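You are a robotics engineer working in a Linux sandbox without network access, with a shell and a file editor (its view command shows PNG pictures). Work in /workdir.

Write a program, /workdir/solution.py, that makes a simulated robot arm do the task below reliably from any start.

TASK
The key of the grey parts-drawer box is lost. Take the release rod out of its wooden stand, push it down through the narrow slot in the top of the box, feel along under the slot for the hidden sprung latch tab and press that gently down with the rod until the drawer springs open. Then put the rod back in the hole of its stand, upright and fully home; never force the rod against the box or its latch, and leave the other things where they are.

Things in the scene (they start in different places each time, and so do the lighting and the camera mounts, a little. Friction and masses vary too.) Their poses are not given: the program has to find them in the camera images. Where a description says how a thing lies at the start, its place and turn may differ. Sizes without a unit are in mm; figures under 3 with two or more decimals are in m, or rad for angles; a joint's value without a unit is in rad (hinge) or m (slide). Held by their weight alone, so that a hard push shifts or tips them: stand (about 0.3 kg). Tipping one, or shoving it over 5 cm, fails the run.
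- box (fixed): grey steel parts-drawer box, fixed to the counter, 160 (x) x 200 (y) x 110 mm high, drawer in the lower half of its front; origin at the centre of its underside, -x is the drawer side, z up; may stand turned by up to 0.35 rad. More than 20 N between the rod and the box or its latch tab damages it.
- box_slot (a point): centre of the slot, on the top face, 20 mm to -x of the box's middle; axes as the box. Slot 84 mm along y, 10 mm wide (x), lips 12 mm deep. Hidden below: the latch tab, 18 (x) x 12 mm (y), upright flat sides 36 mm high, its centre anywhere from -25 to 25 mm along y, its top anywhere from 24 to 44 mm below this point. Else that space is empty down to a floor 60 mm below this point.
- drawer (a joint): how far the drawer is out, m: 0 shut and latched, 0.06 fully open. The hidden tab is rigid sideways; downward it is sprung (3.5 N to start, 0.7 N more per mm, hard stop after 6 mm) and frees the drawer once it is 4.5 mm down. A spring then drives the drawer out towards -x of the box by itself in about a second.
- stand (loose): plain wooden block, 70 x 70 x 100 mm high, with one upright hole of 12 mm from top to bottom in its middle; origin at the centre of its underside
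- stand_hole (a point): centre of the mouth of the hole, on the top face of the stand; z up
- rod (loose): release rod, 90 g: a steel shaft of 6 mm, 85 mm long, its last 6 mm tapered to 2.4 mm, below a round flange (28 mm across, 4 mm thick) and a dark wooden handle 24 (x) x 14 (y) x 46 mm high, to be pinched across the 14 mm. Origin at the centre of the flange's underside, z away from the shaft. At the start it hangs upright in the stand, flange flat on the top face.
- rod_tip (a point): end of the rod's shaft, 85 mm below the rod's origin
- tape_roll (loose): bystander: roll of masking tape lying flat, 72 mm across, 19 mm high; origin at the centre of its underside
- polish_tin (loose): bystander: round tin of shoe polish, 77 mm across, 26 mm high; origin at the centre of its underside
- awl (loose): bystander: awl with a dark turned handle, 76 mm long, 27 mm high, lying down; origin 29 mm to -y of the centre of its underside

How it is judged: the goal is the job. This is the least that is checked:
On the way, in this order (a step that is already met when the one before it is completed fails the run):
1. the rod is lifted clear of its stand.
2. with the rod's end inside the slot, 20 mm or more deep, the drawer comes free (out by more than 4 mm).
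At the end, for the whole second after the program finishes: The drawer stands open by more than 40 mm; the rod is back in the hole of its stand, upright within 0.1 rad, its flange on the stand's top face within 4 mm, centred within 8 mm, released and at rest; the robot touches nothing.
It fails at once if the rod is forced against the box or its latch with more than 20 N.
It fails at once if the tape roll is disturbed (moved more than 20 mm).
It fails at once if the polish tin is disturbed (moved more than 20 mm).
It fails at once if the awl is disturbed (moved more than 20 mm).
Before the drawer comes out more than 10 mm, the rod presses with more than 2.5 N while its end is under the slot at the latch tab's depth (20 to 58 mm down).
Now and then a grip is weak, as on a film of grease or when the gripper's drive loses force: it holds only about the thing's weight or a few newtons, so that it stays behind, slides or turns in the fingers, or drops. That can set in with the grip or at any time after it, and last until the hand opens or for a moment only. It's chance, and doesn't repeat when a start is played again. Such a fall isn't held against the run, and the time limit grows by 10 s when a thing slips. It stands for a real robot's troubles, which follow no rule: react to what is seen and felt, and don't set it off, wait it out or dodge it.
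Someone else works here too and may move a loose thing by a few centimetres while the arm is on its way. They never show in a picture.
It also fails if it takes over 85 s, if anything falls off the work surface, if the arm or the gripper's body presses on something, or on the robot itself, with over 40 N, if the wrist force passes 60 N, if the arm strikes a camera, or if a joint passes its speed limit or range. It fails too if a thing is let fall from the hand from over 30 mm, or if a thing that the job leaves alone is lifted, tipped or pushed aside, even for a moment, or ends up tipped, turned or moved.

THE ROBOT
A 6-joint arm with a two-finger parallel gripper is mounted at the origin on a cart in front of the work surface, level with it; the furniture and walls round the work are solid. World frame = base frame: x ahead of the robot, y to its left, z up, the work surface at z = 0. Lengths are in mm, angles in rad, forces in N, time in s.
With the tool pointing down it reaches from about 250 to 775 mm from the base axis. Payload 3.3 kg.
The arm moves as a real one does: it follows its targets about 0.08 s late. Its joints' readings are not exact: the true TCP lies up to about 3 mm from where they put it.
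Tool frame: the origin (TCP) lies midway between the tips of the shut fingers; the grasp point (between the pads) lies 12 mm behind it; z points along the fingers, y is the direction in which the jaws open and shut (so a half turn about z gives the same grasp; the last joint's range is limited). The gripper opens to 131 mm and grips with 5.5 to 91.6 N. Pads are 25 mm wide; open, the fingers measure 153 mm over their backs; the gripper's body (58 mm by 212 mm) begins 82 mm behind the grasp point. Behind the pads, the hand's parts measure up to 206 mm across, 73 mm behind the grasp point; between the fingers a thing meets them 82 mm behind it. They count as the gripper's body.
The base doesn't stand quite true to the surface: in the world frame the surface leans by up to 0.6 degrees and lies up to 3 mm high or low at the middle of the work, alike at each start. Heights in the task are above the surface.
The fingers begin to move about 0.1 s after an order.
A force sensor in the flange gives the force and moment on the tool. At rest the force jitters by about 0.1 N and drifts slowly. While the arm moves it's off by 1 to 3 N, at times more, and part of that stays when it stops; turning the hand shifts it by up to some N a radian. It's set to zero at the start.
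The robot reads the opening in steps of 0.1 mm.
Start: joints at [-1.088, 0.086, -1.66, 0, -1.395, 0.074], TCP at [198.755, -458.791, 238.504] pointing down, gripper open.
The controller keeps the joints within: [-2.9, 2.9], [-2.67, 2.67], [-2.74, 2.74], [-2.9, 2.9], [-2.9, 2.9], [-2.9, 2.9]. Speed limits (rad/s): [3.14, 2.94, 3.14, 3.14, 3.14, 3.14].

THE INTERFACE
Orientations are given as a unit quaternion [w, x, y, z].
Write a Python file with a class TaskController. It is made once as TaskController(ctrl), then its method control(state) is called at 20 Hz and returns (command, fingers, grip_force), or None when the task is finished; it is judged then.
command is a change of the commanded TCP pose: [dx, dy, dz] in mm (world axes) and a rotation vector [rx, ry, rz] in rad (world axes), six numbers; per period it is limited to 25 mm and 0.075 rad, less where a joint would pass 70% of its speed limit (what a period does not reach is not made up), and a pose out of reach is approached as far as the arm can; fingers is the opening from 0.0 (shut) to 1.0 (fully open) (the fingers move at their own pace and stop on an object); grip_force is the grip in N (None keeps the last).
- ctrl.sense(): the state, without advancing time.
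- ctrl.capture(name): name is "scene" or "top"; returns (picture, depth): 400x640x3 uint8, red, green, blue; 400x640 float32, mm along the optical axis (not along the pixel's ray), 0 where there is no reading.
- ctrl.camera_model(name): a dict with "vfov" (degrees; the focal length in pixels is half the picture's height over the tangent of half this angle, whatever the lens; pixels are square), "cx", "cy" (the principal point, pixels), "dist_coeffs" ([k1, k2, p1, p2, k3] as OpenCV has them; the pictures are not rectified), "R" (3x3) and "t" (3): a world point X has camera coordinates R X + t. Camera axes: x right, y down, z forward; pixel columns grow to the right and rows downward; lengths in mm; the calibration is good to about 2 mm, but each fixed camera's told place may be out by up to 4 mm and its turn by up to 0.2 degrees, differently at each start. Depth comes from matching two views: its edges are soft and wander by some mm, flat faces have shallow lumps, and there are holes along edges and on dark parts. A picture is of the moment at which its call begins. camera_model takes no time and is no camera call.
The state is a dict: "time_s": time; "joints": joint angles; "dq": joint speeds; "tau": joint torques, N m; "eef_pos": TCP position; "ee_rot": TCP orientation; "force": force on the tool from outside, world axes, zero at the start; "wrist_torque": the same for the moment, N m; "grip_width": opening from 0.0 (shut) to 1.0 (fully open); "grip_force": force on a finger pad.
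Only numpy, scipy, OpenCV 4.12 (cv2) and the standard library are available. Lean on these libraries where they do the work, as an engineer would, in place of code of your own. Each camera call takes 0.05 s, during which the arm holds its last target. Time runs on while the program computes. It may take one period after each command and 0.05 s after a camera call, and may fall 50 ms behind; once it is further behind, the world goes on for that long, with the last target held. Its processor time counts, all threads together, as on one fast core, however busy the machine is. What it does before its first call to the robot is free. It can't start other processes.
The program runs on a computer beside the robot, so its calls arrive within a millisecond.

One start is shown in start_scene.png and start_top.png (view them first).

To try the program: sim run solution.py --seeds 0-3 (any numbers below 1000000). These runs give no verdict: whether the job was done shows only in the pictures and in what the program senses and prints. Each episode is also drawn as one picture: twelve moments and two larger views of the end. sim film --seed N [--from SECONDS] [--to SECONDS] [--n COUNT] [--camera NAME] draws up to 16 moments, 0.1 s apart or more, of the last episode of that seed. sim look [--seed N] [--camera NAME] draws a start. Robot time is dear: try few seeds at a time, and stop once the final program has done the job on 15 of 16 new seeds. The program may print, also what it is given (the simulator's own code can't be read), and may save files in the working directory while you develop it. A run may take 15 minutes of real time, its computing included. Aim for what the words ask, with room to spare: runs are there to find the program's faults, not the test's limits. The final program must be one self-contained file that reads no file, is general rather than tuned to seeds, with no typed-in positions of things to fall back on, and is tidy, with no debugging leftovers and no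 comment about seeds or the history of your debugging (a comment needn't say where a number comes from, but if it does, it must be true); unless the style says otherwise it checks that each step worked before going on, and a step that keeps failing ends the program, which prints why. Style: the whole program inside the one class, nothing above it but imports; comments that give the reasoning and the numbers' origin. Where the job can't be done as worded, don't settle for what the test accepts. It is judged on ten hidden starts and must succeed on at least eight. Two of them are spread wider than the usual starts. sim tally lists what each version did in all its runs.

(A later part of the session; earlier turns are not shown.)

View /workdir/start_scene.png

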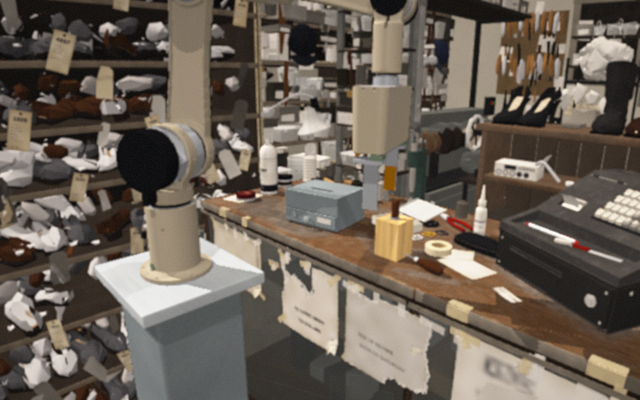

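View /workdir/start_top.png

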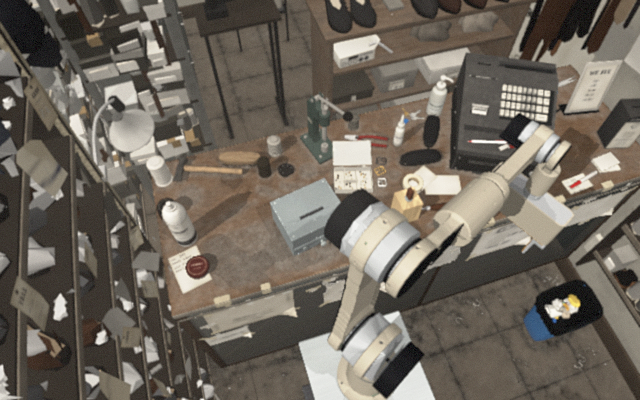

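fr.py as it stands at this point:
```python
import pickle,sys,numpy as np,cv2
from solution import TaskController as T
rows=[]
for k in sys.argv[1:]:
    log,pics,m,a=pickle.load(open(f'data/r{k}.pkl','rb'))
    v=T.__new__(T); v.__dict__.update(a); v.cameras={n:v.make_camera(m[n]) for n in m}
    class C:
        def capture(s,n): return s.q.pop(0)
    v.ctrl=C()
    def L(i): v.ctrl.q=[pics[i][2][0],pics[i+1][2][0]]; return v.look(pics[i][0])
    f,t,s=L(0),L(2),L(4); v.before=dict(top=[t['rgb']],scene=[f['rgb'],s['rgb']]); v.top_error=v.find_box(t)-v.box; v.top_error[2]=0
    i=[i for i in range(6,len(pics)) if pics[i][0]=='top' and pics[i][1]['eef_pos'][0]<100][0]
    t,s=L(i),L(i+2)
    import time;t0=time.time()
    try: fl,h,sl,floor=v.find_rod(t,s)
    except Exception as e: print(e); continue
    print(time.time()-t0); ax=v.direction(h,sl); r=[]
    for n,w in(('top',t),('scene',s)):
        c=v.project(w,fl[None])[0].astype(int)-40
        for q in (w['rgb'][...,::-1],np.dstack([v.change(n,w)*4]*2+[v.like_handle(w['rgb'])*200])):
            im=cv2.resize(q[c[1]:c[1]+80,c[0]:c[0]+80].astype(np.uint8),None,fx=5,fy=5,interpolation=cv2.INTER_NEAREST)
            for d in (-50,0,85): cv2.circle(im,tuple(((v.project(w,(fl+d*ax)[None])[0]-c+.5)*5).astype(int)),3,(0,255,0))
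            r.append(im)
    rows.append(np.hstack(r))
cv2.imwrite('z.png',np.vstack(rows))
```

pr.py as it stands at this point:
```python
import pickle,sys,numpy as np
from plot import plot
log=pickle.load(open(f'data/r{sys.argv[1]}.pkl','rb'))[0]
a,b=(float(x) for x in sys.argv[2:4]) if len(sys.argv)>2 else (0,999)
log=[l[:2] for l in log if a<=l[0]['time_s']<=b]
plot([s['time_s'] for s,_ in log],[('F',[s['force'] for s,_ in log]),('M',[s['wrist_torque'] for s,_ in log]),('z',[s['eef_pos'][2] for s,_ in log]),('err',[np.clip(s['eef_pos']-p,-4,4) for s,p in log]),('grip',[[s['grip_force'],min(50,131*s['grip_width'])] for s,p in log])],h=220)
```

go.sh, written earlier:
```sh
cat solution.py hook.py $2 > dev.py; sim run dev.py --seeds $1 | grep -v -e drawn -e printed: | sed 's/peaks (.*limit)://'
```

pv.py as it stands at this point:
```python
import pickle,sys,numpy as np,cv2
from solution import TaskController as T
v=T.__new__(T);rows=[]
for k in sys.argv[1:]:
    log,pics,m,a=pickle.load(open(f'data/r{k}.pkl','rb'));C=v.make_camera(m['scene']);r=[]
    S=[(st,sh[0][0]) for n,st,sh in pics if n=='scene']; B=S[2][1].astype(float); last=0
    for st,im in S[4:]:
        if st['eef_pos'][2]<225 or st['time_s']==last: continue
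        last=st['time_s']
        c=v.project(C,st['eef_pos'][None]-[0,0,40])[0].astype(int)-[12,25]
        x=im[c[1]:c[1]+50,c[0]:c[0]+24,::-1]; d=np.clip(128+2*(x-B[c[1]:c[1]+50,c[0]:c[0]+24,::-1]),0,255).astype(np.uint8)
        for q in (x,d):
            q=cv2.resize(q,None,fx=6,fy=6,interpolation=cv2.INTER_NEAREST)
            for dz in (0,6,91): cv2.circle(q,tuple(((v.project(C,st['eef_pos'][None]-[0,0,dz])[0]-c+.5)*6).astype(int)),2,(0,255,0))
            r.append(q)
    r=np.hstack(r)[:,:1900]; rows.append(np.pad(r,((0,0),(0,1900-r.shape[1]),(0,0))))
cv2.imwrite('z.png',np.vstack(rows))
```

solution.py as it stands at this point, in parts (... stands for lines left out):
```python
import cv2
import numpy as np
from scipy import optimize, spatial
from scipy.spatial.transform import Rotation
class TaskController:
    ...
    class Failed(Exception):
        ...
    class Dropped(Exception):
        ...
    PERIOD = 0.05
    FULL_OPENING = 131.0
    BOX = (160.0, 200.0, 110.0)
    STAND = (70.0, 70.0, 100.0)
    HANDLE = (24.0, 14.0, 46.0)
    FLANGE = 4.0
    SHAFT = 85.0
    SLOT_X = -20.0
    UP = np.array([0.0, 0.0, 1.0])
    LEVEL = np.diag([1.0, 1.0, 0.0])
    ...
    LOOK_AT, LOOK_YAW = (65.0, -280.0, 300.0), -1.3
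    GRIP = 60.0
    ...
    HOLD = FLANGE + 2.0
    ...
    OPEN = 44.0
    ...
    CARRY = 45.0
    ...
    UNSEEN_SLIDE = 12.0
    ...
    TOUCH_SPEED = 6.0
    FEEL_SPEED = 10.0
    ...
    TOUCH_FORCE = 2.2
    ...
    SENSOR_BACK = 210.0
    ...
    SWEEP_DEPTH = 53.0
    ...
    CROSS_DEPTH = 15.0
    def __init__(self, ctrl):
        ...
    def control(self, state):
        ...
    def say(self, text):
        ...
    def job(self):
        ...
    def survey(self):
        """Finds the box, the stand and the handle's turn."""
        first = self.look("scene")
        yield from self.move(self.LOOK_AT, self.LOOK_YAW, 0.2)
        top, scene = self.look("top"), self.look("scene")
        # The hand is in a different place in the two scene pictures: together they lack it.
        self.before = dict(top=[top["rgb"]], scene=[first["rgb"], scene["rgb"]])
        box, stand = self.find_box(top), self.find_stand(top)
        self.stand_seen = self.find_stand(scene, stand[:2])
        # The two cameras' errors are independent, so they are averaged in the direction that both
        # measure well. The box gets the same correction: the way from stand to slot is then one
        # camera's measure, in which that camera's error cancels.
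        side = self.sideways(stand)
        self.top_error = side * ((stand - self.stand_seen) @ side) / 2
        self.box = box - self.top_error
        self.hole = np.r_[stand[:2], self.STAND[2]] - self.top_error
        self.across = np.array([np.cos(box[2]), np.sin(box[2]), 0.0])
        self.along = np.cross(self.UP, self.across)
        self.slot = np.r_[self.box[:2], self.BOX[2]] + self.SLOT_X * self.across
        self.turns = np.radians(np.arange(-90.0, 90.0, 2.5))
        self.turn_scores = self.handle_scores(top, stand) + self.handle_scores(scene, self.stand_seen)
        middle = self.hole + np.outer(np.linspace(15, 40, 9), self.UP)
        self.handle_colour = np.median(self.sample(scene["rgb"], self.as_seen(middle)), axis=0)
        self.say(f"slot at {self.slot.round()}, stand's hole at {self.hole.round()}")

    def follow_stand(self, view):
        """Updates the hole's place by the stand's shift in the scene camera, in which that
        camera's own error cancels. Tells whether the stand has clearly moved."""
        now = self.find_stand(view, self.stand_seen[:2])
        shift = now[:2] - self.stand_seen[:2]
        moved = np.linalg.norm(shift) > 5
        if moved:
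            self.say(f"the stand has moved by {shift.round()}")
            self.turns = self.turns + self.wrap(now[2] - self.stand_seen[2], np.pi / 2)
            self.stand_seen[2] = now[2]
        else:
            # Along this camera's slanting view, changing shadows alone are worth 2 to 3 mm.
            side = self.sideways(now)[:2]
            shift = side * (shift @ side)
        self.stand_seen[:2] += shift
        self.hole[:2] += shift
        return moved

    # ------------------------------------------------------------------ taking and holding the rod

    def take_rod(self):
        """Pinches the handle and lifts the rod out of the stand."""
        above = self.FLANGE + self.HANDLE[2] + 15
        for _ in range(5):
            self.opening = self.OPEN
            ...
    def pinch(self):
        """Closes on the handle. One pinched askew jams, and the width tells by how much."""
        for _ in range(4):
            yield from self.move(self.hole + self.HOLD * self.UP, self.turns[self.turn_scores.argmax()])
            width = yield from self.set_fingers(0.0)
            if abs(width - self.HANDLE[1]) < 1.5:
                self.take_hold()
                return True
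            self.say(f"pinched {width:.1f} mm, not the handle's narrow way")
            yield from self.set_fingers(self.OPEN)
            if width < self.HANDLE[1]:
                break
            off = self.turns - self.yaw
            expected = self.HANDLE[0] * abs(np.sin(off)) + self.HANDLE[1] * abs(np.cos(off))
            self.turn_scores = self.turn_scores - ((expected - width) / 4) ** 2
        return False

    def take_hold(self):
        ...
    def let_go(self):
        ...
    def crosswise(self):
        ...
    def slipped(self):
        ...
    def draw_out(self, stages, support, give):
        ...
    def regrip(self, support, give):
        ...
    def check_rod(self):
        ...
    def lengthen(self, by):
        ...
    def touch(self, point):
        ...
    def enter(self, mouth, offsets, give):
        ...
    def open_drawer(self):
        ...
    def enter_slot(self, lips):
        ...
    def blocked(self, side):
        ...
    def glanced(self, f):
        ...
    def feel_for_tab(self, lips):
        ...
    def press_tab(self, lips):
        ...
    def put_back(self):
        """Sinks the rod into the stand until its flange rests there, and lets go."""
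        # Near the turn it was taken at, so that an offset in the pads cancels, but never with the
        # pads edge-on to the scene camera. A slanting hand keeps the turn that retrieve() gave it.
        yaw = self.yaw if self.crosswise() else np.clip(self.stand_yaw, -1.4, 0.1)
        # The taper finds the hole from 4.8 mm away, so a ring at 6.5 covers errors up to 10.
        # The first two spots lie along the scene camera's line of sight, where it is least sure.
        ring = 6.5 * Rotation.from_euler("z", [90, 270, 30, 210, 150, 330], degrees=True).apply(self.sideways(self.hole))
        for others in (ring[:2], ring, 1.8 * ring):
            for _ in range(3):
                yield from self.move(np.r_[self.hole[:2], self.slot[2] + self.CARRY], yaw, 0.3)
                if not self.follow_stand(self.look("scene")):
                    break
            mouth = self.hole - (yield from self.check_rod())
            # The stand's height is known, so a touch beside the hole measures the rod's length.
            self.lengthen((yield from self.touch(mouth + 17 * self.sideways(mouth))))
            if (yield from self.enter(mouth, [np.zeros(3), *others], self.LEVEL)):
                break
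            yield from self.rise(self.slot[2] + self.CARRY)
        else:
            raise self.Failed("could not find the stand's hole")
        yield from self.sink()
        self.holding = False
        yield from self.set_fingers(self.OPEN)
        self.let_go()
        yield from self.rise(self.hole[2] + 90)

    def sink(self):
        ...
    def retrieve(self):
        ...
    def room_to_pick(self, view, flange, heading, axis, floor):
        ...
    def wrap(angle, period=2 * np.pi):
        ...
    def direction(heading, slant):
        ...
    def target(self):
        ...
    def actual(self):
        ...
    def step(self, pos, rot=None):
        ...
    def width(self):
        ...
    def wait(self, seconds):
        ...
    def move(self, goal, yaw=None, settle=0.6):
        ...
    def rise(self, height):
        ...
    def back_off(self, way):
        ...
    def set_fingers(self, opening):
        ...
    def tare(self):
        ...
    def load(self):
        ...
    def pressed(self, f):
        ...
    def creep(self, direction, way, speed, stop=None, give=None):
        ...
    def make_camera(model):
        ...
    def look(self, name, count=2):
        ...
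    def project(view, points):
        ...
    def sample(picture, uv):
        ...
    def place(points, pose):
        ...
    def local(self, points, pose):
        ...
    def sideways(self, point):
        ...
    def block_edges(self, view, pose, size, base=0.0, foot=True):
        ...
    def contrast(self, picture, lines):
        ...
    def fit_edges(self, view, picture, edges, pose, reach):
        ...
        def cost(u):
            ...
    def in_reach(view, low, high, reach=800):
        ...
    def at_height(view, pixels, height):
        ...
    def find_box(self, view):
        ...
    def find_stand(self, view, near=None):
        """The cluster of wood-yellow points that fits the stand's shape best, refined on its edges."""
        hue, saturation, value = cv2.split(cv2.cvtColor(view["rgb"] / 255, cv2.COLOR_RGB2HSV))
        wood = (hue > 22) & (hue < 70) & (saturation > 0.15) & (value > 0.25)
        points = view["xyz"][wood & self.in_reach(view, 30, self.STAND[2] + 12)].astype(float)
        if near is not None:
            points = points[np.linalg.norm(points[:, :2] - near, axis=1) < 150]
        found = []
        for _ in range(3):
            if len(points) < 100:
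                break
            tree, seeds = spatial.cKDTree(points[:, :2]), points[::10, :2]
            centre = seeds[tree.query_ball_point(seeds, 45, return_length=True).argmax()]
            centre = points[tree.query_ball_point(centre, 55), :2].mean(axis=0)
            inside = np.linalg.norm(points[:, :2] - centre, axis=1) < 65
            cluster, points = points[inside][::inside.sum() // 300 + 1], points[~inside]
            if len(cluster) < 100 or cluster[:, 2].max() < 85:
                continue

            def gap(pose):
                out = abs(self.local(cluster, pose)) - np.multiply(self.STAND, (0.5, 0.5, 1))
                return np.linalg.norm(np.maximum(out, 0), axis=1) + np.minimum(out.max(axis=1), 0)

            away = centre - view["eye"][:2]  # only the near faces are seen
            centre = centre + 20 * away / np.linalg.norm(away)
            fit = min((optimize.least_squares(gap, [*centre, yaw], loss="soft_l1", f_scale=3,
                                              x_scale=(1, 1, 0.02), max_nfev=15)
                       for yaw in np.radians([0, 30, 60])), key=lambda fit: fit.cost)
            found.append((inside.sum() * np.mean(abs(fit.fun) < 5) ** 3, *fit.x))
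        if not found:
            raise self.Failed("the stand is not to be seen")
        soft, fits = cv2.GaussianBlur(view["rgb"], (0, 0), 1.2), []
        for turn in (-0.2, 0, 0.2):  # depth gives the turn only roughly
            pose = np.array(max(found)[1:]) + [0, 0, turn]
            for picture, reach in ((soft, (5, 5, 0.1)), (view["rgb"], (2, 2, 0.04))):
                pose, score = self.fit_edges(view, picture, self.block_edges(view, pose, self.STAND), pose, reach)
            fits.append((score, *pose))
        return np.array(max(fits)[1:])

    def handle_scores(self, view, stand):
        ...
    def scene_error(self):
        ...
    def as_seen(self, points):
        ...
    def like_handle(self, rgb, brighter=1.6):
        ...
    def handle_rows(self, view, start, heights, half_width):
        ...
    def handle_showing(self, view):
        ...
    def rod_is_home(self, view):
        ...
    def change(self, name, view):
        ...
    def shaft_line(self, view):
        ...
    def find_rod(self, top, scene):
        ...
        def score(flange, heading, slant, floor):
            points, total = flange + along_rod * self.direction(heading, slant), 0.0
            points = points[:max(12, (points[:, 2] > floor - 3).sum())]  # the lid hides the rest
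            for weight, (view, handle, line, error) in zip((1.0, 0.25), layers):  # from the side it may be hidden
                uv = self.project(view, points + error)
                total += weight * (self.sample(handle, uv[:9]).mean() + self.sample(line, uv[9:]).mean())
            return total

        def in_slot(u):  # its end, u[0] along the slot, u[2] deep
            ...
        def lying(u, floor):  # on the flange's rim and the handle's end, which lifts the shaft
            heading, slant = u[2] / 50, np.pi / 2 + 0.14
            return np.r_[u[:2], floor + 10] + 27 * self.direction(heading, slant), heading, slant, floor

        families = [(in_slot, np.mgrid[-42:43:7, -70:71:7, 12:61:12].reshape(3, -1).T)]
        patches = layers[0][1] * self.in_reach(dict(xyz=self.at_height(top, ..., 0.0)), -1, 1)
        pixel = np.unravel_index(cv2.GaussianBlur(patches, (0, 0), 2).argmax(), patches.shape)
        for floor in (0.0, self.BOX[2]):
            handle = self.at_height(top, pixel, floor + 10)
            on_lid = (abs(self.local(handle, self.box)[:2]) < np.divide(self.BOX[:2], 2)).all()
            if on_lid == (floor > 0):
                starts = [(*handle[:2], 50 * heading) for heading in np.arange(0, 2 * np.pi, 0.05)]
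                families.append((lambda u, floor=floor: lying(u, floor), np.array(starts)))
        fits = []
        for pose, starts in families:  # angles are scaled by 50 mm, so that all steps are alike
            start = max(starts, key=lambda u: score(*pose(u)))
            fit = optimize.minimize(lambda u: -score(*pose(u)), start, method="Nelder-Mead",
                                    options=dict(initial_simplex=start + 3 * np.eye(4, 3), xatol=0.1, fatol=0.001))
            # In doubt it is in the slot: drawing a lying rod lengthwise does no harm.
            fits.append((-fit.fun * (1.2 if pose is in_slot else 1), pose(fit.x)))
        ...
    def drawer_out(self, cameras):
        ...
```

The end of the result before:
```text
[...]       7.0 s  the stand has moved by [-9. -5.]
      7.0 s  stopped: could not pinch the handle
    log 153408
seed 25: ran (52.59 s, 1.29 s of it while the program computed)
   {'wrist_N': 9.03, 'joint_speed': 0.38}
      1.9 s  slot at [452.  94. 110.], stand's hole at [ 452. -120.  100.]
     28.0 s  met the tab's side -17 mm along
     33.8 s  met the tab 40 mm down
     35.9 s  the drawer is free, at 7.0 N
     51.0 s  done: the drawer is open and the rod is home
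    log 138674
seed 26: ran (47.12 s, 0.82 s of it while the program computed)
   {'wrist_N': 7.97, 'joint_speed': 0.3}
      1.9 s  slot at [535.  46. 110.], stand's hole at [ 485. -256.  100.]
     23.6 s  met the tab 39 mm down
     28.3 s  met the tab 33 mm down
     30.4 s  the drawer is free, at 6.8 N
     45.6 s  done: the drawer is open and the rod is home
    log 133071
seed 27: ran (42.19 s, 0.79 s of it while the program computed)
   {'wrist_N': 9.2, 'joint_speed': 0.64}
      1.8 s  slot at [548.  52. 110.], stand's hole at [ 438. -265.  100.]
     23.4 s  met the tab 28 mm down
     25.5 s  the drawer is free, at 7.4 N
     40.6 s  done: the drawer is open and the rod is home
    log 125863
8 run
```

```bash
cd /workdir; cat > sv.py <<'E'
import pickle,sys,numpy as np,cv2
from solution import TaskController as T
v=T.__new__(T);rows=[]
for k in sys.argv[1:]:
    log,pics,m,a=pickle.load(open(f'data/r{k}.pkl','rb'));C=v.make_camera(m['scene']);r=[]
    S=[(st,sh[0][0]) for n,st,sh in pics if n=='scene'];S=S[2:];last=0
    c=v.project(C,a['hole'][None]-[0,0,40])[0].astype(int)-[28,38]
    for st,im in S:
        if st['time_s']==last or (st['eef_pos'][0]>100 and np.linalg.norm(st['eef_pos'][:2]-a['hole'][:2])>60): continue
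        last=st['time_s']
        q=cv2.resize(im[c[1]:c[1]+76,c[0]:c[0]+56,::-1],None,fx=4,fy=4,interpolation=cv2.INTER_CUBIC);cv2.putText(q,'%.1f'%last,(3,15),0,.5,(0,255,0));r.append(q)
    r=np.hstack(r[:8]); rows.append(np.pad(r,((0,0),(0,1792-r.shape[1]),(0,0))))
cv2.imwrite('z.png',np.vstack(rows))
E
python3 sv.py 153408 132894 142674
```

View /workdir/z.png

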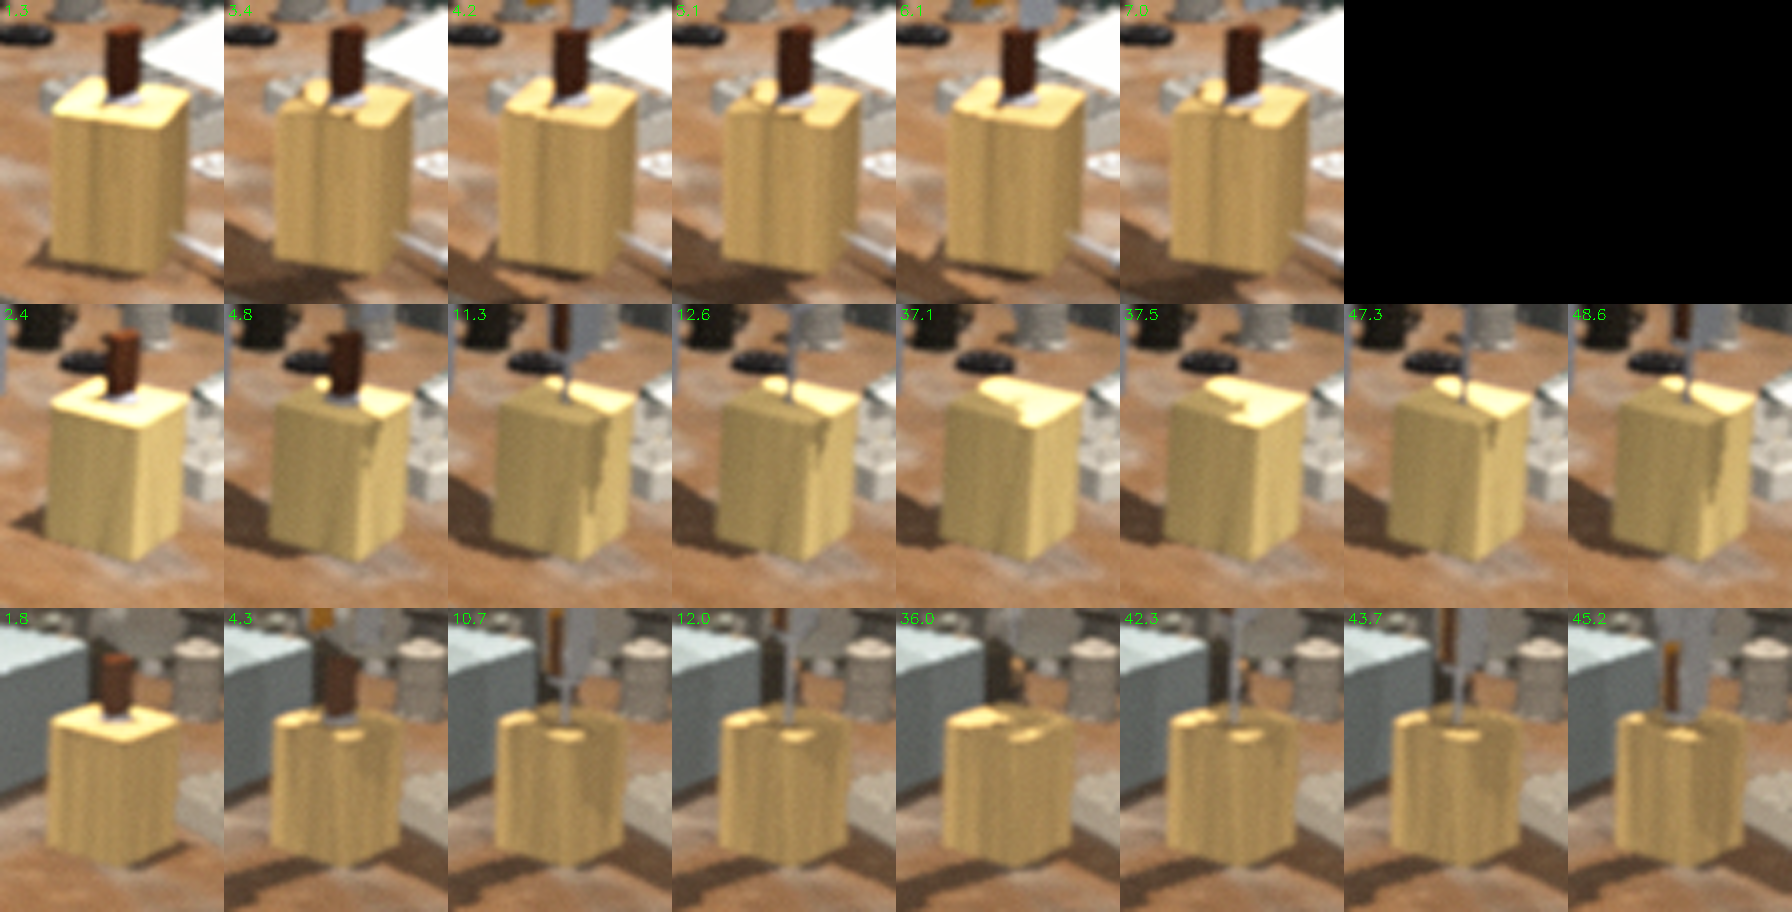

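```bash
cd /workdir; python3 - <<'E'
s=open('solution.py').read()
def R(a,b):
    global s
    assert s.count(a)==1,(a,s.count(a))
    s=s.replace(a,b)
R("""            points = points[:max(12, (points[:, 2] > floor - 3).sum())]  # the lid hides the rest
""","")
R("""            # In doubt it is in the slot: drawing a lying rod lengthwise does no harm.
            fits.append((-fit.fun * (1.2 if""","""            # A shaft in the slot is partly hidden and scores less for that.
            fits.append((-fit.fun * (1.3 if""")
R("fits the stand's shape best, refined on its edges.","fits the stand's shape best.")
R("""        soft, fits = cv2.GaussianBlur(view["rgb"], (0, 0), 1.2), []
        for turn in (-0.2, 0, 0.2):  # depth gives the turn only roughly
            pose = np.array(max(found)[1:]) + [0, 0, turn]
""","""        return np.array(max(found)[1:])

    def fit_stand(self, view, rough):
        \"\"\"The stand's pose from its edges: finer than from depth, if no shadow falls across it.\"\"\"
        soft, fits = cv2.GaussianBlur(view["rgb"], (0, 0), 1.2), []
        for turn in (-0.2, 0, 0.2):  # depth gives the turn only roughly
            pose = rough + [0, 0, turn]
""")
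open('solution.py','w').write(s)
E
cat > sd.py <<'E'
import pickle,glob,numpy as np,cv2
from solution import TaskController as T
np.set_printoptions(precision=1,suppress=True,linewidth=200)
v=T.__new__(T)
class C:
    def capture(s,n): return s.q.pop(0)
v.ctrl=C()
for f in sorted(glob.glob('data/r*.pkl')):
    try: log,pics,m,a=pickle.load(open(f,'rb'))
    except Exception: continue
    v.cameras={n:v.make_camera(m[n]) for n in m}
    P=[p for p in pics if p[0]=='scene'][2:]
    if P[3][2][0][1] is None: continue
    out=[];i=0
    while i<len(P)-1:
        if P[i][1] is P[i+1][1] or P[i][1]['time_s']==P[i+1][1]['time_s']:
            v.ctrl.q=[P[i][2][0],P[i+1][2][0]];w=v.look('scene');r=v.find_stand(w,a['stand_seen'][:2]);out.append((r,v.fit_stand(w,r)));i+=1
        i+=1
    s=v.sideways(a['hole'])[:2];M=np.array([s,[-s[1],s[0]]])
    print(f)
    for j,n in enumerate(('depth','edge')):
        d=np.array([M@(o[j]-out[0][j])[:2] for o in out[1:]]);print('  ',n,'side',d[:,0],'along',d[:,1],'yaw',np.degrees([v.wrap(o[j][2]-out[0][j][2],np.pi/2) for o in out[1:]]).round())
E
python3 sd.py; sed -i "s/^            fits.append((-fit.fun \* (1.3/            print(fit.fun,pose(fit.x)[2])\n&/" solution.py; python3 fr.py 154318 150079 160111; sed -i '/print(fit.fun/d' solution.py
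```

```text
data/r121139.pkl
   depth side [-0.4  0.  -0.5 -0.2 -0.8  0.3 -7.7] along [ 0.5 -0.8 -0.4  0.3 -0.2  0.3  4.3] yaw [-1. -1. -1.  1.  1. -1.  1.]
   edge side [ 0.  -0.2 -0.1 -0.2  0.2  0.7 -7.4] along [1.6 1.  1.1 0.9 2.  2.  6. ] yaw [ 0. -0.  0.  0. -0. -1. -1.]
data/r126918.pkl
   depth side [-0.9 -2.  -2.3 -1.3 -2.4 -1.2 -0.9 -1.5 -1.8] along [ 0.   0.9  0.7 -0.1  0.3 -0.2 -0.3  0.3  0.7] yaw [-1. -3. -2. -2. -0. -1. -1. -2. -0.]
   edge side [-0.   0.1 -0.1 -0.1 -0.  -0.1 -0.6 -0.8 -0.7] along [-2.2  1.6  1.1  0.7  0.8  1.4 -1.3 -1.2 -1.9] yaw [ 0.  1.  0.  0.  1.  0. -0. -1. -1.]
data/r151836.pkl
   depth side [-1.5 -0.2 -3. ] along [1.5 0.6 0. ] yaw [-6. -2. -3.]
   edge side [-0.6 -0.3 -0.3] along [1.1 0.7 0. ] yaw [-1.  0. -0.]
data/r156512.pkl
   depth side [1.9 0.9 0.8 1.  2.4] along [ 0.5  0.2  0.3 -0.2  0.5] yaw [2. 2. 1. 1. 2.]
   edge side [ 0.1 -0.3  0.1 -0.1  0. ] along [0.4 1.1 2.2 2.1 1.2] yaw [-0.  0. -0.  0. -0.]
data/r157951.pkl
   depth side [ 0.2  0.1 -0.5 -0.9 -0.6 -0.1  0.7] along [ 0.2  1.1 -0.5  0.9  1.   0.2 -0.1] yaw [ 0.  2.  0.  1.  1.  0. -1.]
   edge side [ 0.1 -0.4 -0.2 -0.2 -0.1 -0.  -0.1] along [2.  0.4 1.7 1.6 1.  0.7 1.6] yaw [-0.  0. -1. -1.  0. -0. -1.]
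data/r159263.pkl
   depth side [ 0.8  0.5 -1.1] along [-0.2 -0.6  0.5] yaw [-2.  2.  2.]
   edge side [-0.2  0.   0.1] along [1.6 1.7 1.8] yaw [-0.  0. -0.]
data/r159408.pkl
   depth side [-0.  -0.4 -0.5 -1.2] along [-0.2 -0.7 -1.3 -2. ] yaw [ 3.  1.  2. -0.]
   edge side [-0.8 -0.9 -0.3 -0.6] along [3.7 2.1 2.9 0.4] yaw [1. 1. 4. 3.]
data/r160733.pkl
   depth side [ 0.6  1.1  0.9  0.3 -0.  -0.7 -0.8 -0.3] along [-0.6  0.3  0.9  0.4  0.9  1.9  0.8 -0.3] yaw [0. 2. 1. 3. 1. 3. 0. 3.]
   edge side [ 0.2 -0.1 -0.1 -0.  -0.   0.   0.   0.1] along [-1.8  0.7  0.8  0.9  0.5 -1.1 -0.8 -1.1] yaw [ 1.  0.  1.  1. -0.  1. -0.  1.]
-1.5311148166656494 1.017722452796634
-1.553834080696106 1.7107963267948967
0.7598972320556641
-1.8868134021759033 1.268766677413906
-1.7839107513427734 1.7107963267948967
0.8674585819244385
-1.9424793720245361 1.2508609050605346
-1.8663482666015625 1.7107963267948967
0.8032069206237793
```

```bash
cd /workdir; python3 pr.py 121139 44 50
```

View /workdir/pl.png

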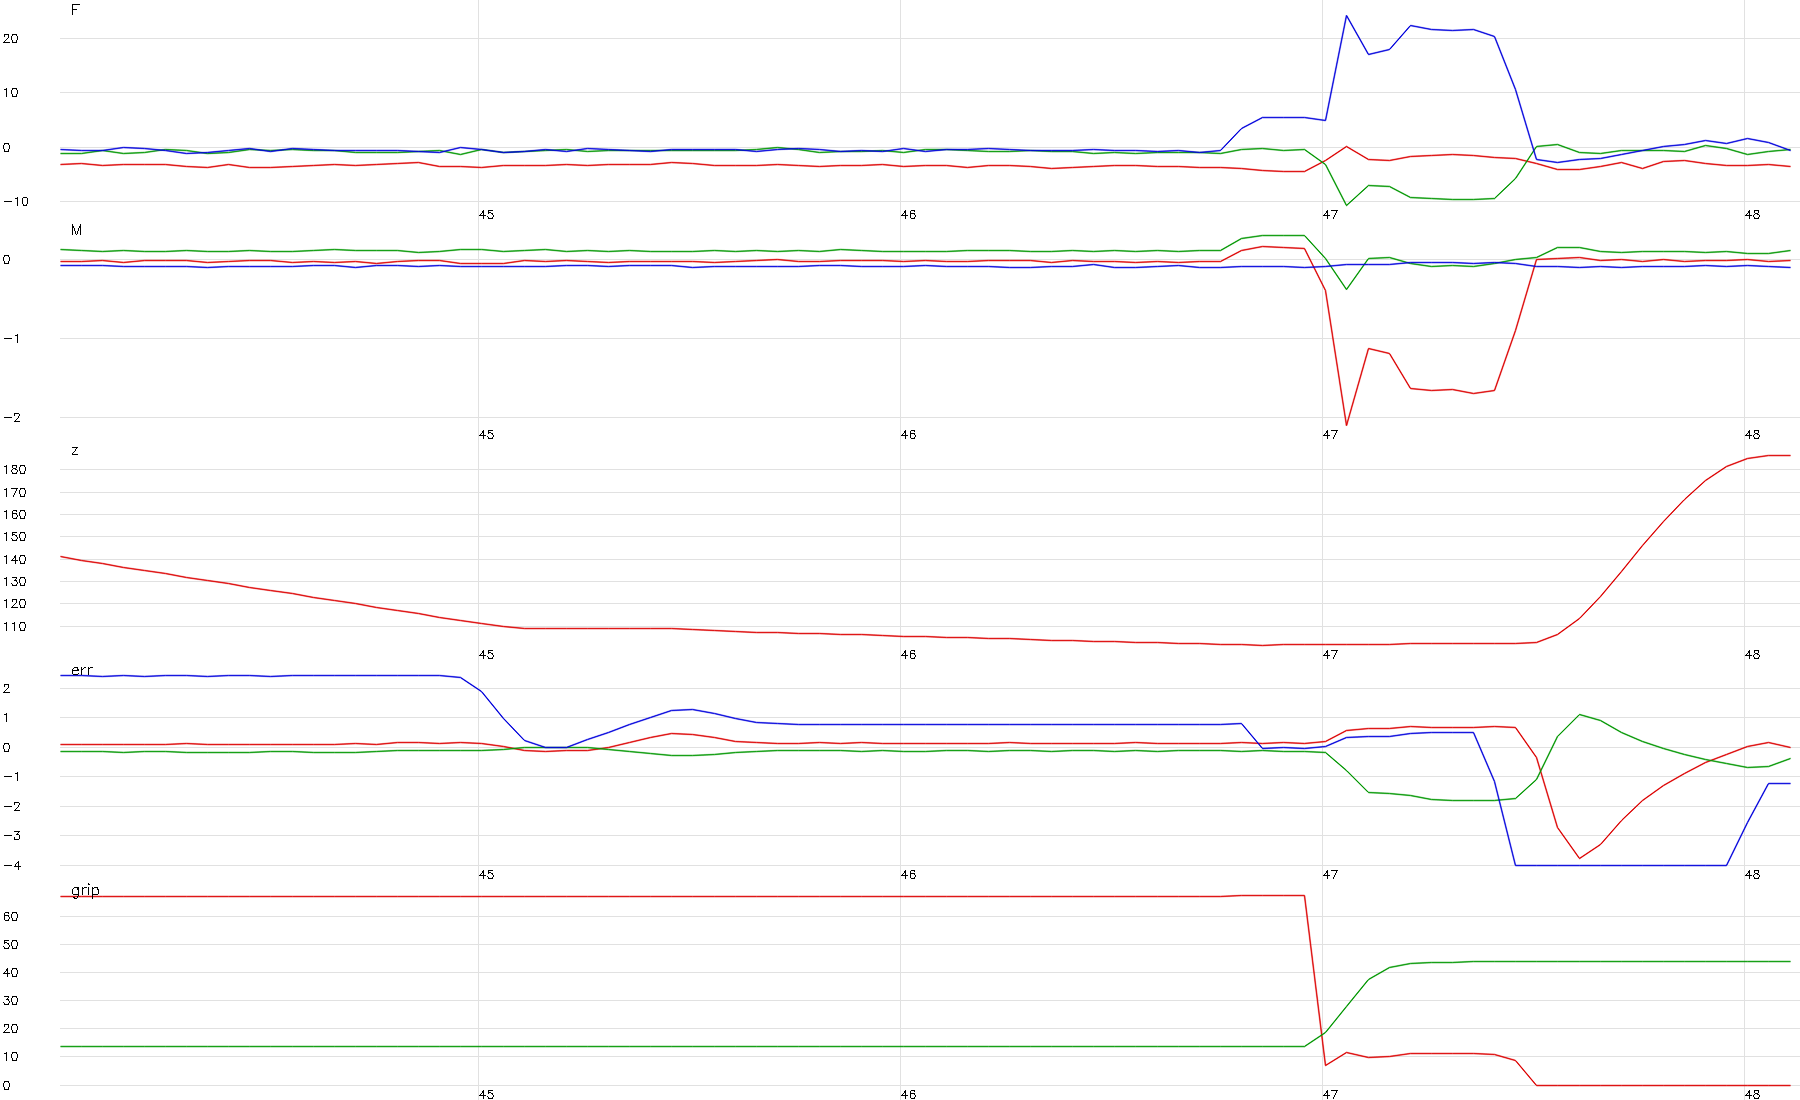

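```bash
cd /workdir; python3 - <<'E'
s=open('solution.py').read()
def R(a,b):
    global s
    assert s.count(a)==1,(a,s.count(a))
    s=s.replace(a,b)
def cut(a,b,new):
    global s
    i=s.index(a); j=s.index(b,i) if b else len(s)
    s=s[:i]+new+s[j:]
R("""        box, stand = self.find_box(top), self.find_stand(top)
        self.stand_seen = self.find_stand(scene, stand[:2])
""","""        box, stand = self.find_box(top), self.fit_stand(top, self.find_stand(top))
        # The stand as the scene camera has it, by depth and by edges, for following it later.
        self.stand_rough = self.find_stand(scene, stand[:2])
        self.stand_seen = self.fit_stand(scene, self.stand_rough)
""")
cut("        now = self.find_stand(view, self.stand_seen[:2])","    # ------------------------------------------------------------------ taking",'''        now, side = self.find_stand(view, self.stand_rough[:2]), self.sideways(self.hole)[:2]
        # Along the line of sight depth is the measure, as the hand's shadow misleads the edges.
        # Across it the edges are finer, as long as they agree.
        shift = (now - self.stand_rough)[:2]
        finer = ((self.fit_stand(view, now) - self.stand_seen)[:2] - shift) @ side
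        if abs(finer) < 5:
            shift = shift + finer * side
        moved = np.linalg.norm(shift) > 5
        if moved:
            self.say(f"the stand has moved by {shift.round()}")
            self.turns = self.turns + self.wrap(now[2] - self.stand_rough[2], np.pi / 2)
            self.stand_rough[2] = now[2]
        for place in (self.stand_rough, self.stand_seen, self.hole):
            place[:2] += shift
        return moved

''')
R("""            fits.append((score, *pose))
        return np.array(max(fits)[1:])""","""            if np.linalg.norm((pose - rough)[:2]) < 22:  # any further, it has caught wrong edges
                fits.append((score, *pose))
        return np.array(max(fits)[1:]) if fits else rough.copy()""")
R("""        yield from self.set_fingers(self.OPEN)
        self.let_go()
""","""        # Fingertips that rest on the flange would drag the stand along if they opened wide there.
        yield from self.set_fingers(self.held_width + 3)
        self.let_go()
        yield from self.creep(self.UP, 7, 25)
        self.opening = self.OPEN
""")
open('solution.py','w').write(s)
E
sh go.sh 21,22,24,6,28-31
```

```text
seed 21: ran (49.98 s, 0.88 s of it while the program computed)
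   {'wrist_N': 7.96, 'joint_speed': 0.32}
      1.5 s  slot at [572. 147. 110.], stand's hole at [ 486. -223.  100.]
     26.2 s  met the tab's side 8 mm along
     30.5 s  met the tab 25 mm down
     32.6 s  the drawer is free, at 7.7 N
     48.4 s  done: the drawer is open and the rod is home
    log 132894
seed 22: ran (49.29 s, 0.69 s of it while the program computed)
   {'wrist_N': 7.88, 'joint_speed': 0.36}
      1.4 s  slot at [554. 101. 110.], stand's hole at [ 528. -131.  100.]
     26.0 s  met the tab's side 7 mm along
     30.2 s  met the tab 24 mm down
     32.3 s  the drawer is free, at 6.9 N
     47.7 s  done: the drawer is open and the rod is home
    log 142674
seed 24: stopped at 85.00 s: out of time (85.0 s, 3.17 s of it while the program computed)
   {'wrist_N': 7.85, 'joint_speed': 0.73}
      1.6 s  slot at [462.  33. 110.], stand's hole at [ 442. -304.  100.]
     25.8 s  met the tab's side 6 mm along
     30.9 s  met the tab 33 mm down
     33.0 s  the drawer is free, at 7.3 N
     36.7 s  the stand has moved by [1. 7.]
     42.4 s  the rod's end is on the rim
     44.1 s  the rod's end is on the rim
     54.8 s  the rod is at [ 492. -335.   14.], 1.7 rad from upright
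     62.1 s  the rod has left the fingers
     63.5 s  the stand has moved by [-11.  -1.]
     66.1 s  the rod is at [ 481. -333.   14.], 1.7 rad from upright
     73.4 s  the rod has left the fingers
     74.8 s  the stand has moved by [-10.   8.]
     77.2 s  the rod is at [ 475. -330.   14.], 1.7 rad from upright
    log 153408
     84.6 s  the rod has left the fingers
seed 6: ran (42.99 s, 1.39 s of it while the program computed)
   {'wrist_N': 8.21, 'joint_speed': 0.35}
      2.2 s  slot at [520.  46. 110.], stand's hole at [ 472. -262.  100.]
     23.6 s  met the tab 31 mm down
     25.7 s  the drawer is free, at 7.6 N
     41.5 s  done: the drawer is open and the rod is home
    log 121139
seed 28: ran (53.53 s, 0.62 s of it while the program computed)
   {'wrist_N': 8.03, 'joint_speed': 0.31}
      1.4 s  slot at [534.  89. 110.], stand's hole at [ 483. -236.  100.]
     27.6 s  met the tab's side -20 mm along
     33.2 s  met the tab 38 mm down
     35.3 s  the drawer is free, at 7.2 N
     39.2 s  the stand has moved by [2. 5.]
     51.9 s  done: the drawer is open and the rod is home
    log 149122
seed 29: ran (63.64 s, 0.84 s of it while the program computed)
   {'wrist_N': 9.65, 'joint_speed': 0.42}
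      1.4 s  slot at [494. 130. 110.], stand's hole at [ 453. -195.  100.]
     20.1 s  weak grip: the rod has slid 0 mm, the pads press with 15 N
     31.1 s  gripped afresh
     34.5 s  met the tab's side -12 mm along
     40.7 s  met the tab 44 mm down
     42.8 s  the drawer is free, at 7.7 N
     49.0 s  the rod has turned -0.10 rad, its end is -3 mm aside
     62.1 s  done: the drawer is open and the rod is home
    log 148848
seed 30: ran (44.56 s, 0.71 s of it while the program computed)
   {'wrist_N': 9.56, 'joint_speed': 0.4}
      1.7 s  slot at [454.  70. 110.], stand's hole at [ 396. -267.  100.]
     22.3 s  met the tab 27 mm down
     24.4 s  the drawer is free, at 7.0 N
     43.1 s  done: the drawer is open and the rod is home
    log 135415
seed 31: ran (51.84 s, 0.59 s of it while the program computed)
   {'wrist_N': 8.95, 'joint_speed': 0.34}
      1.4 s  slot at [561.  83. 110.], stand's hole at [ 440. -199.  100.]
     18.0 s  the rod's end is on the rim
     26.2 s  met the tab's side 13 mm along
     32.3 s  met the tab 43 mm down
     34.4 s  the drawer is free, at 7.0 N
     38.5 s  the stand has moved by [3. 4.]
     50.2 s  done: the drawer is open and the rod is home
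    log 147808
8 run
```

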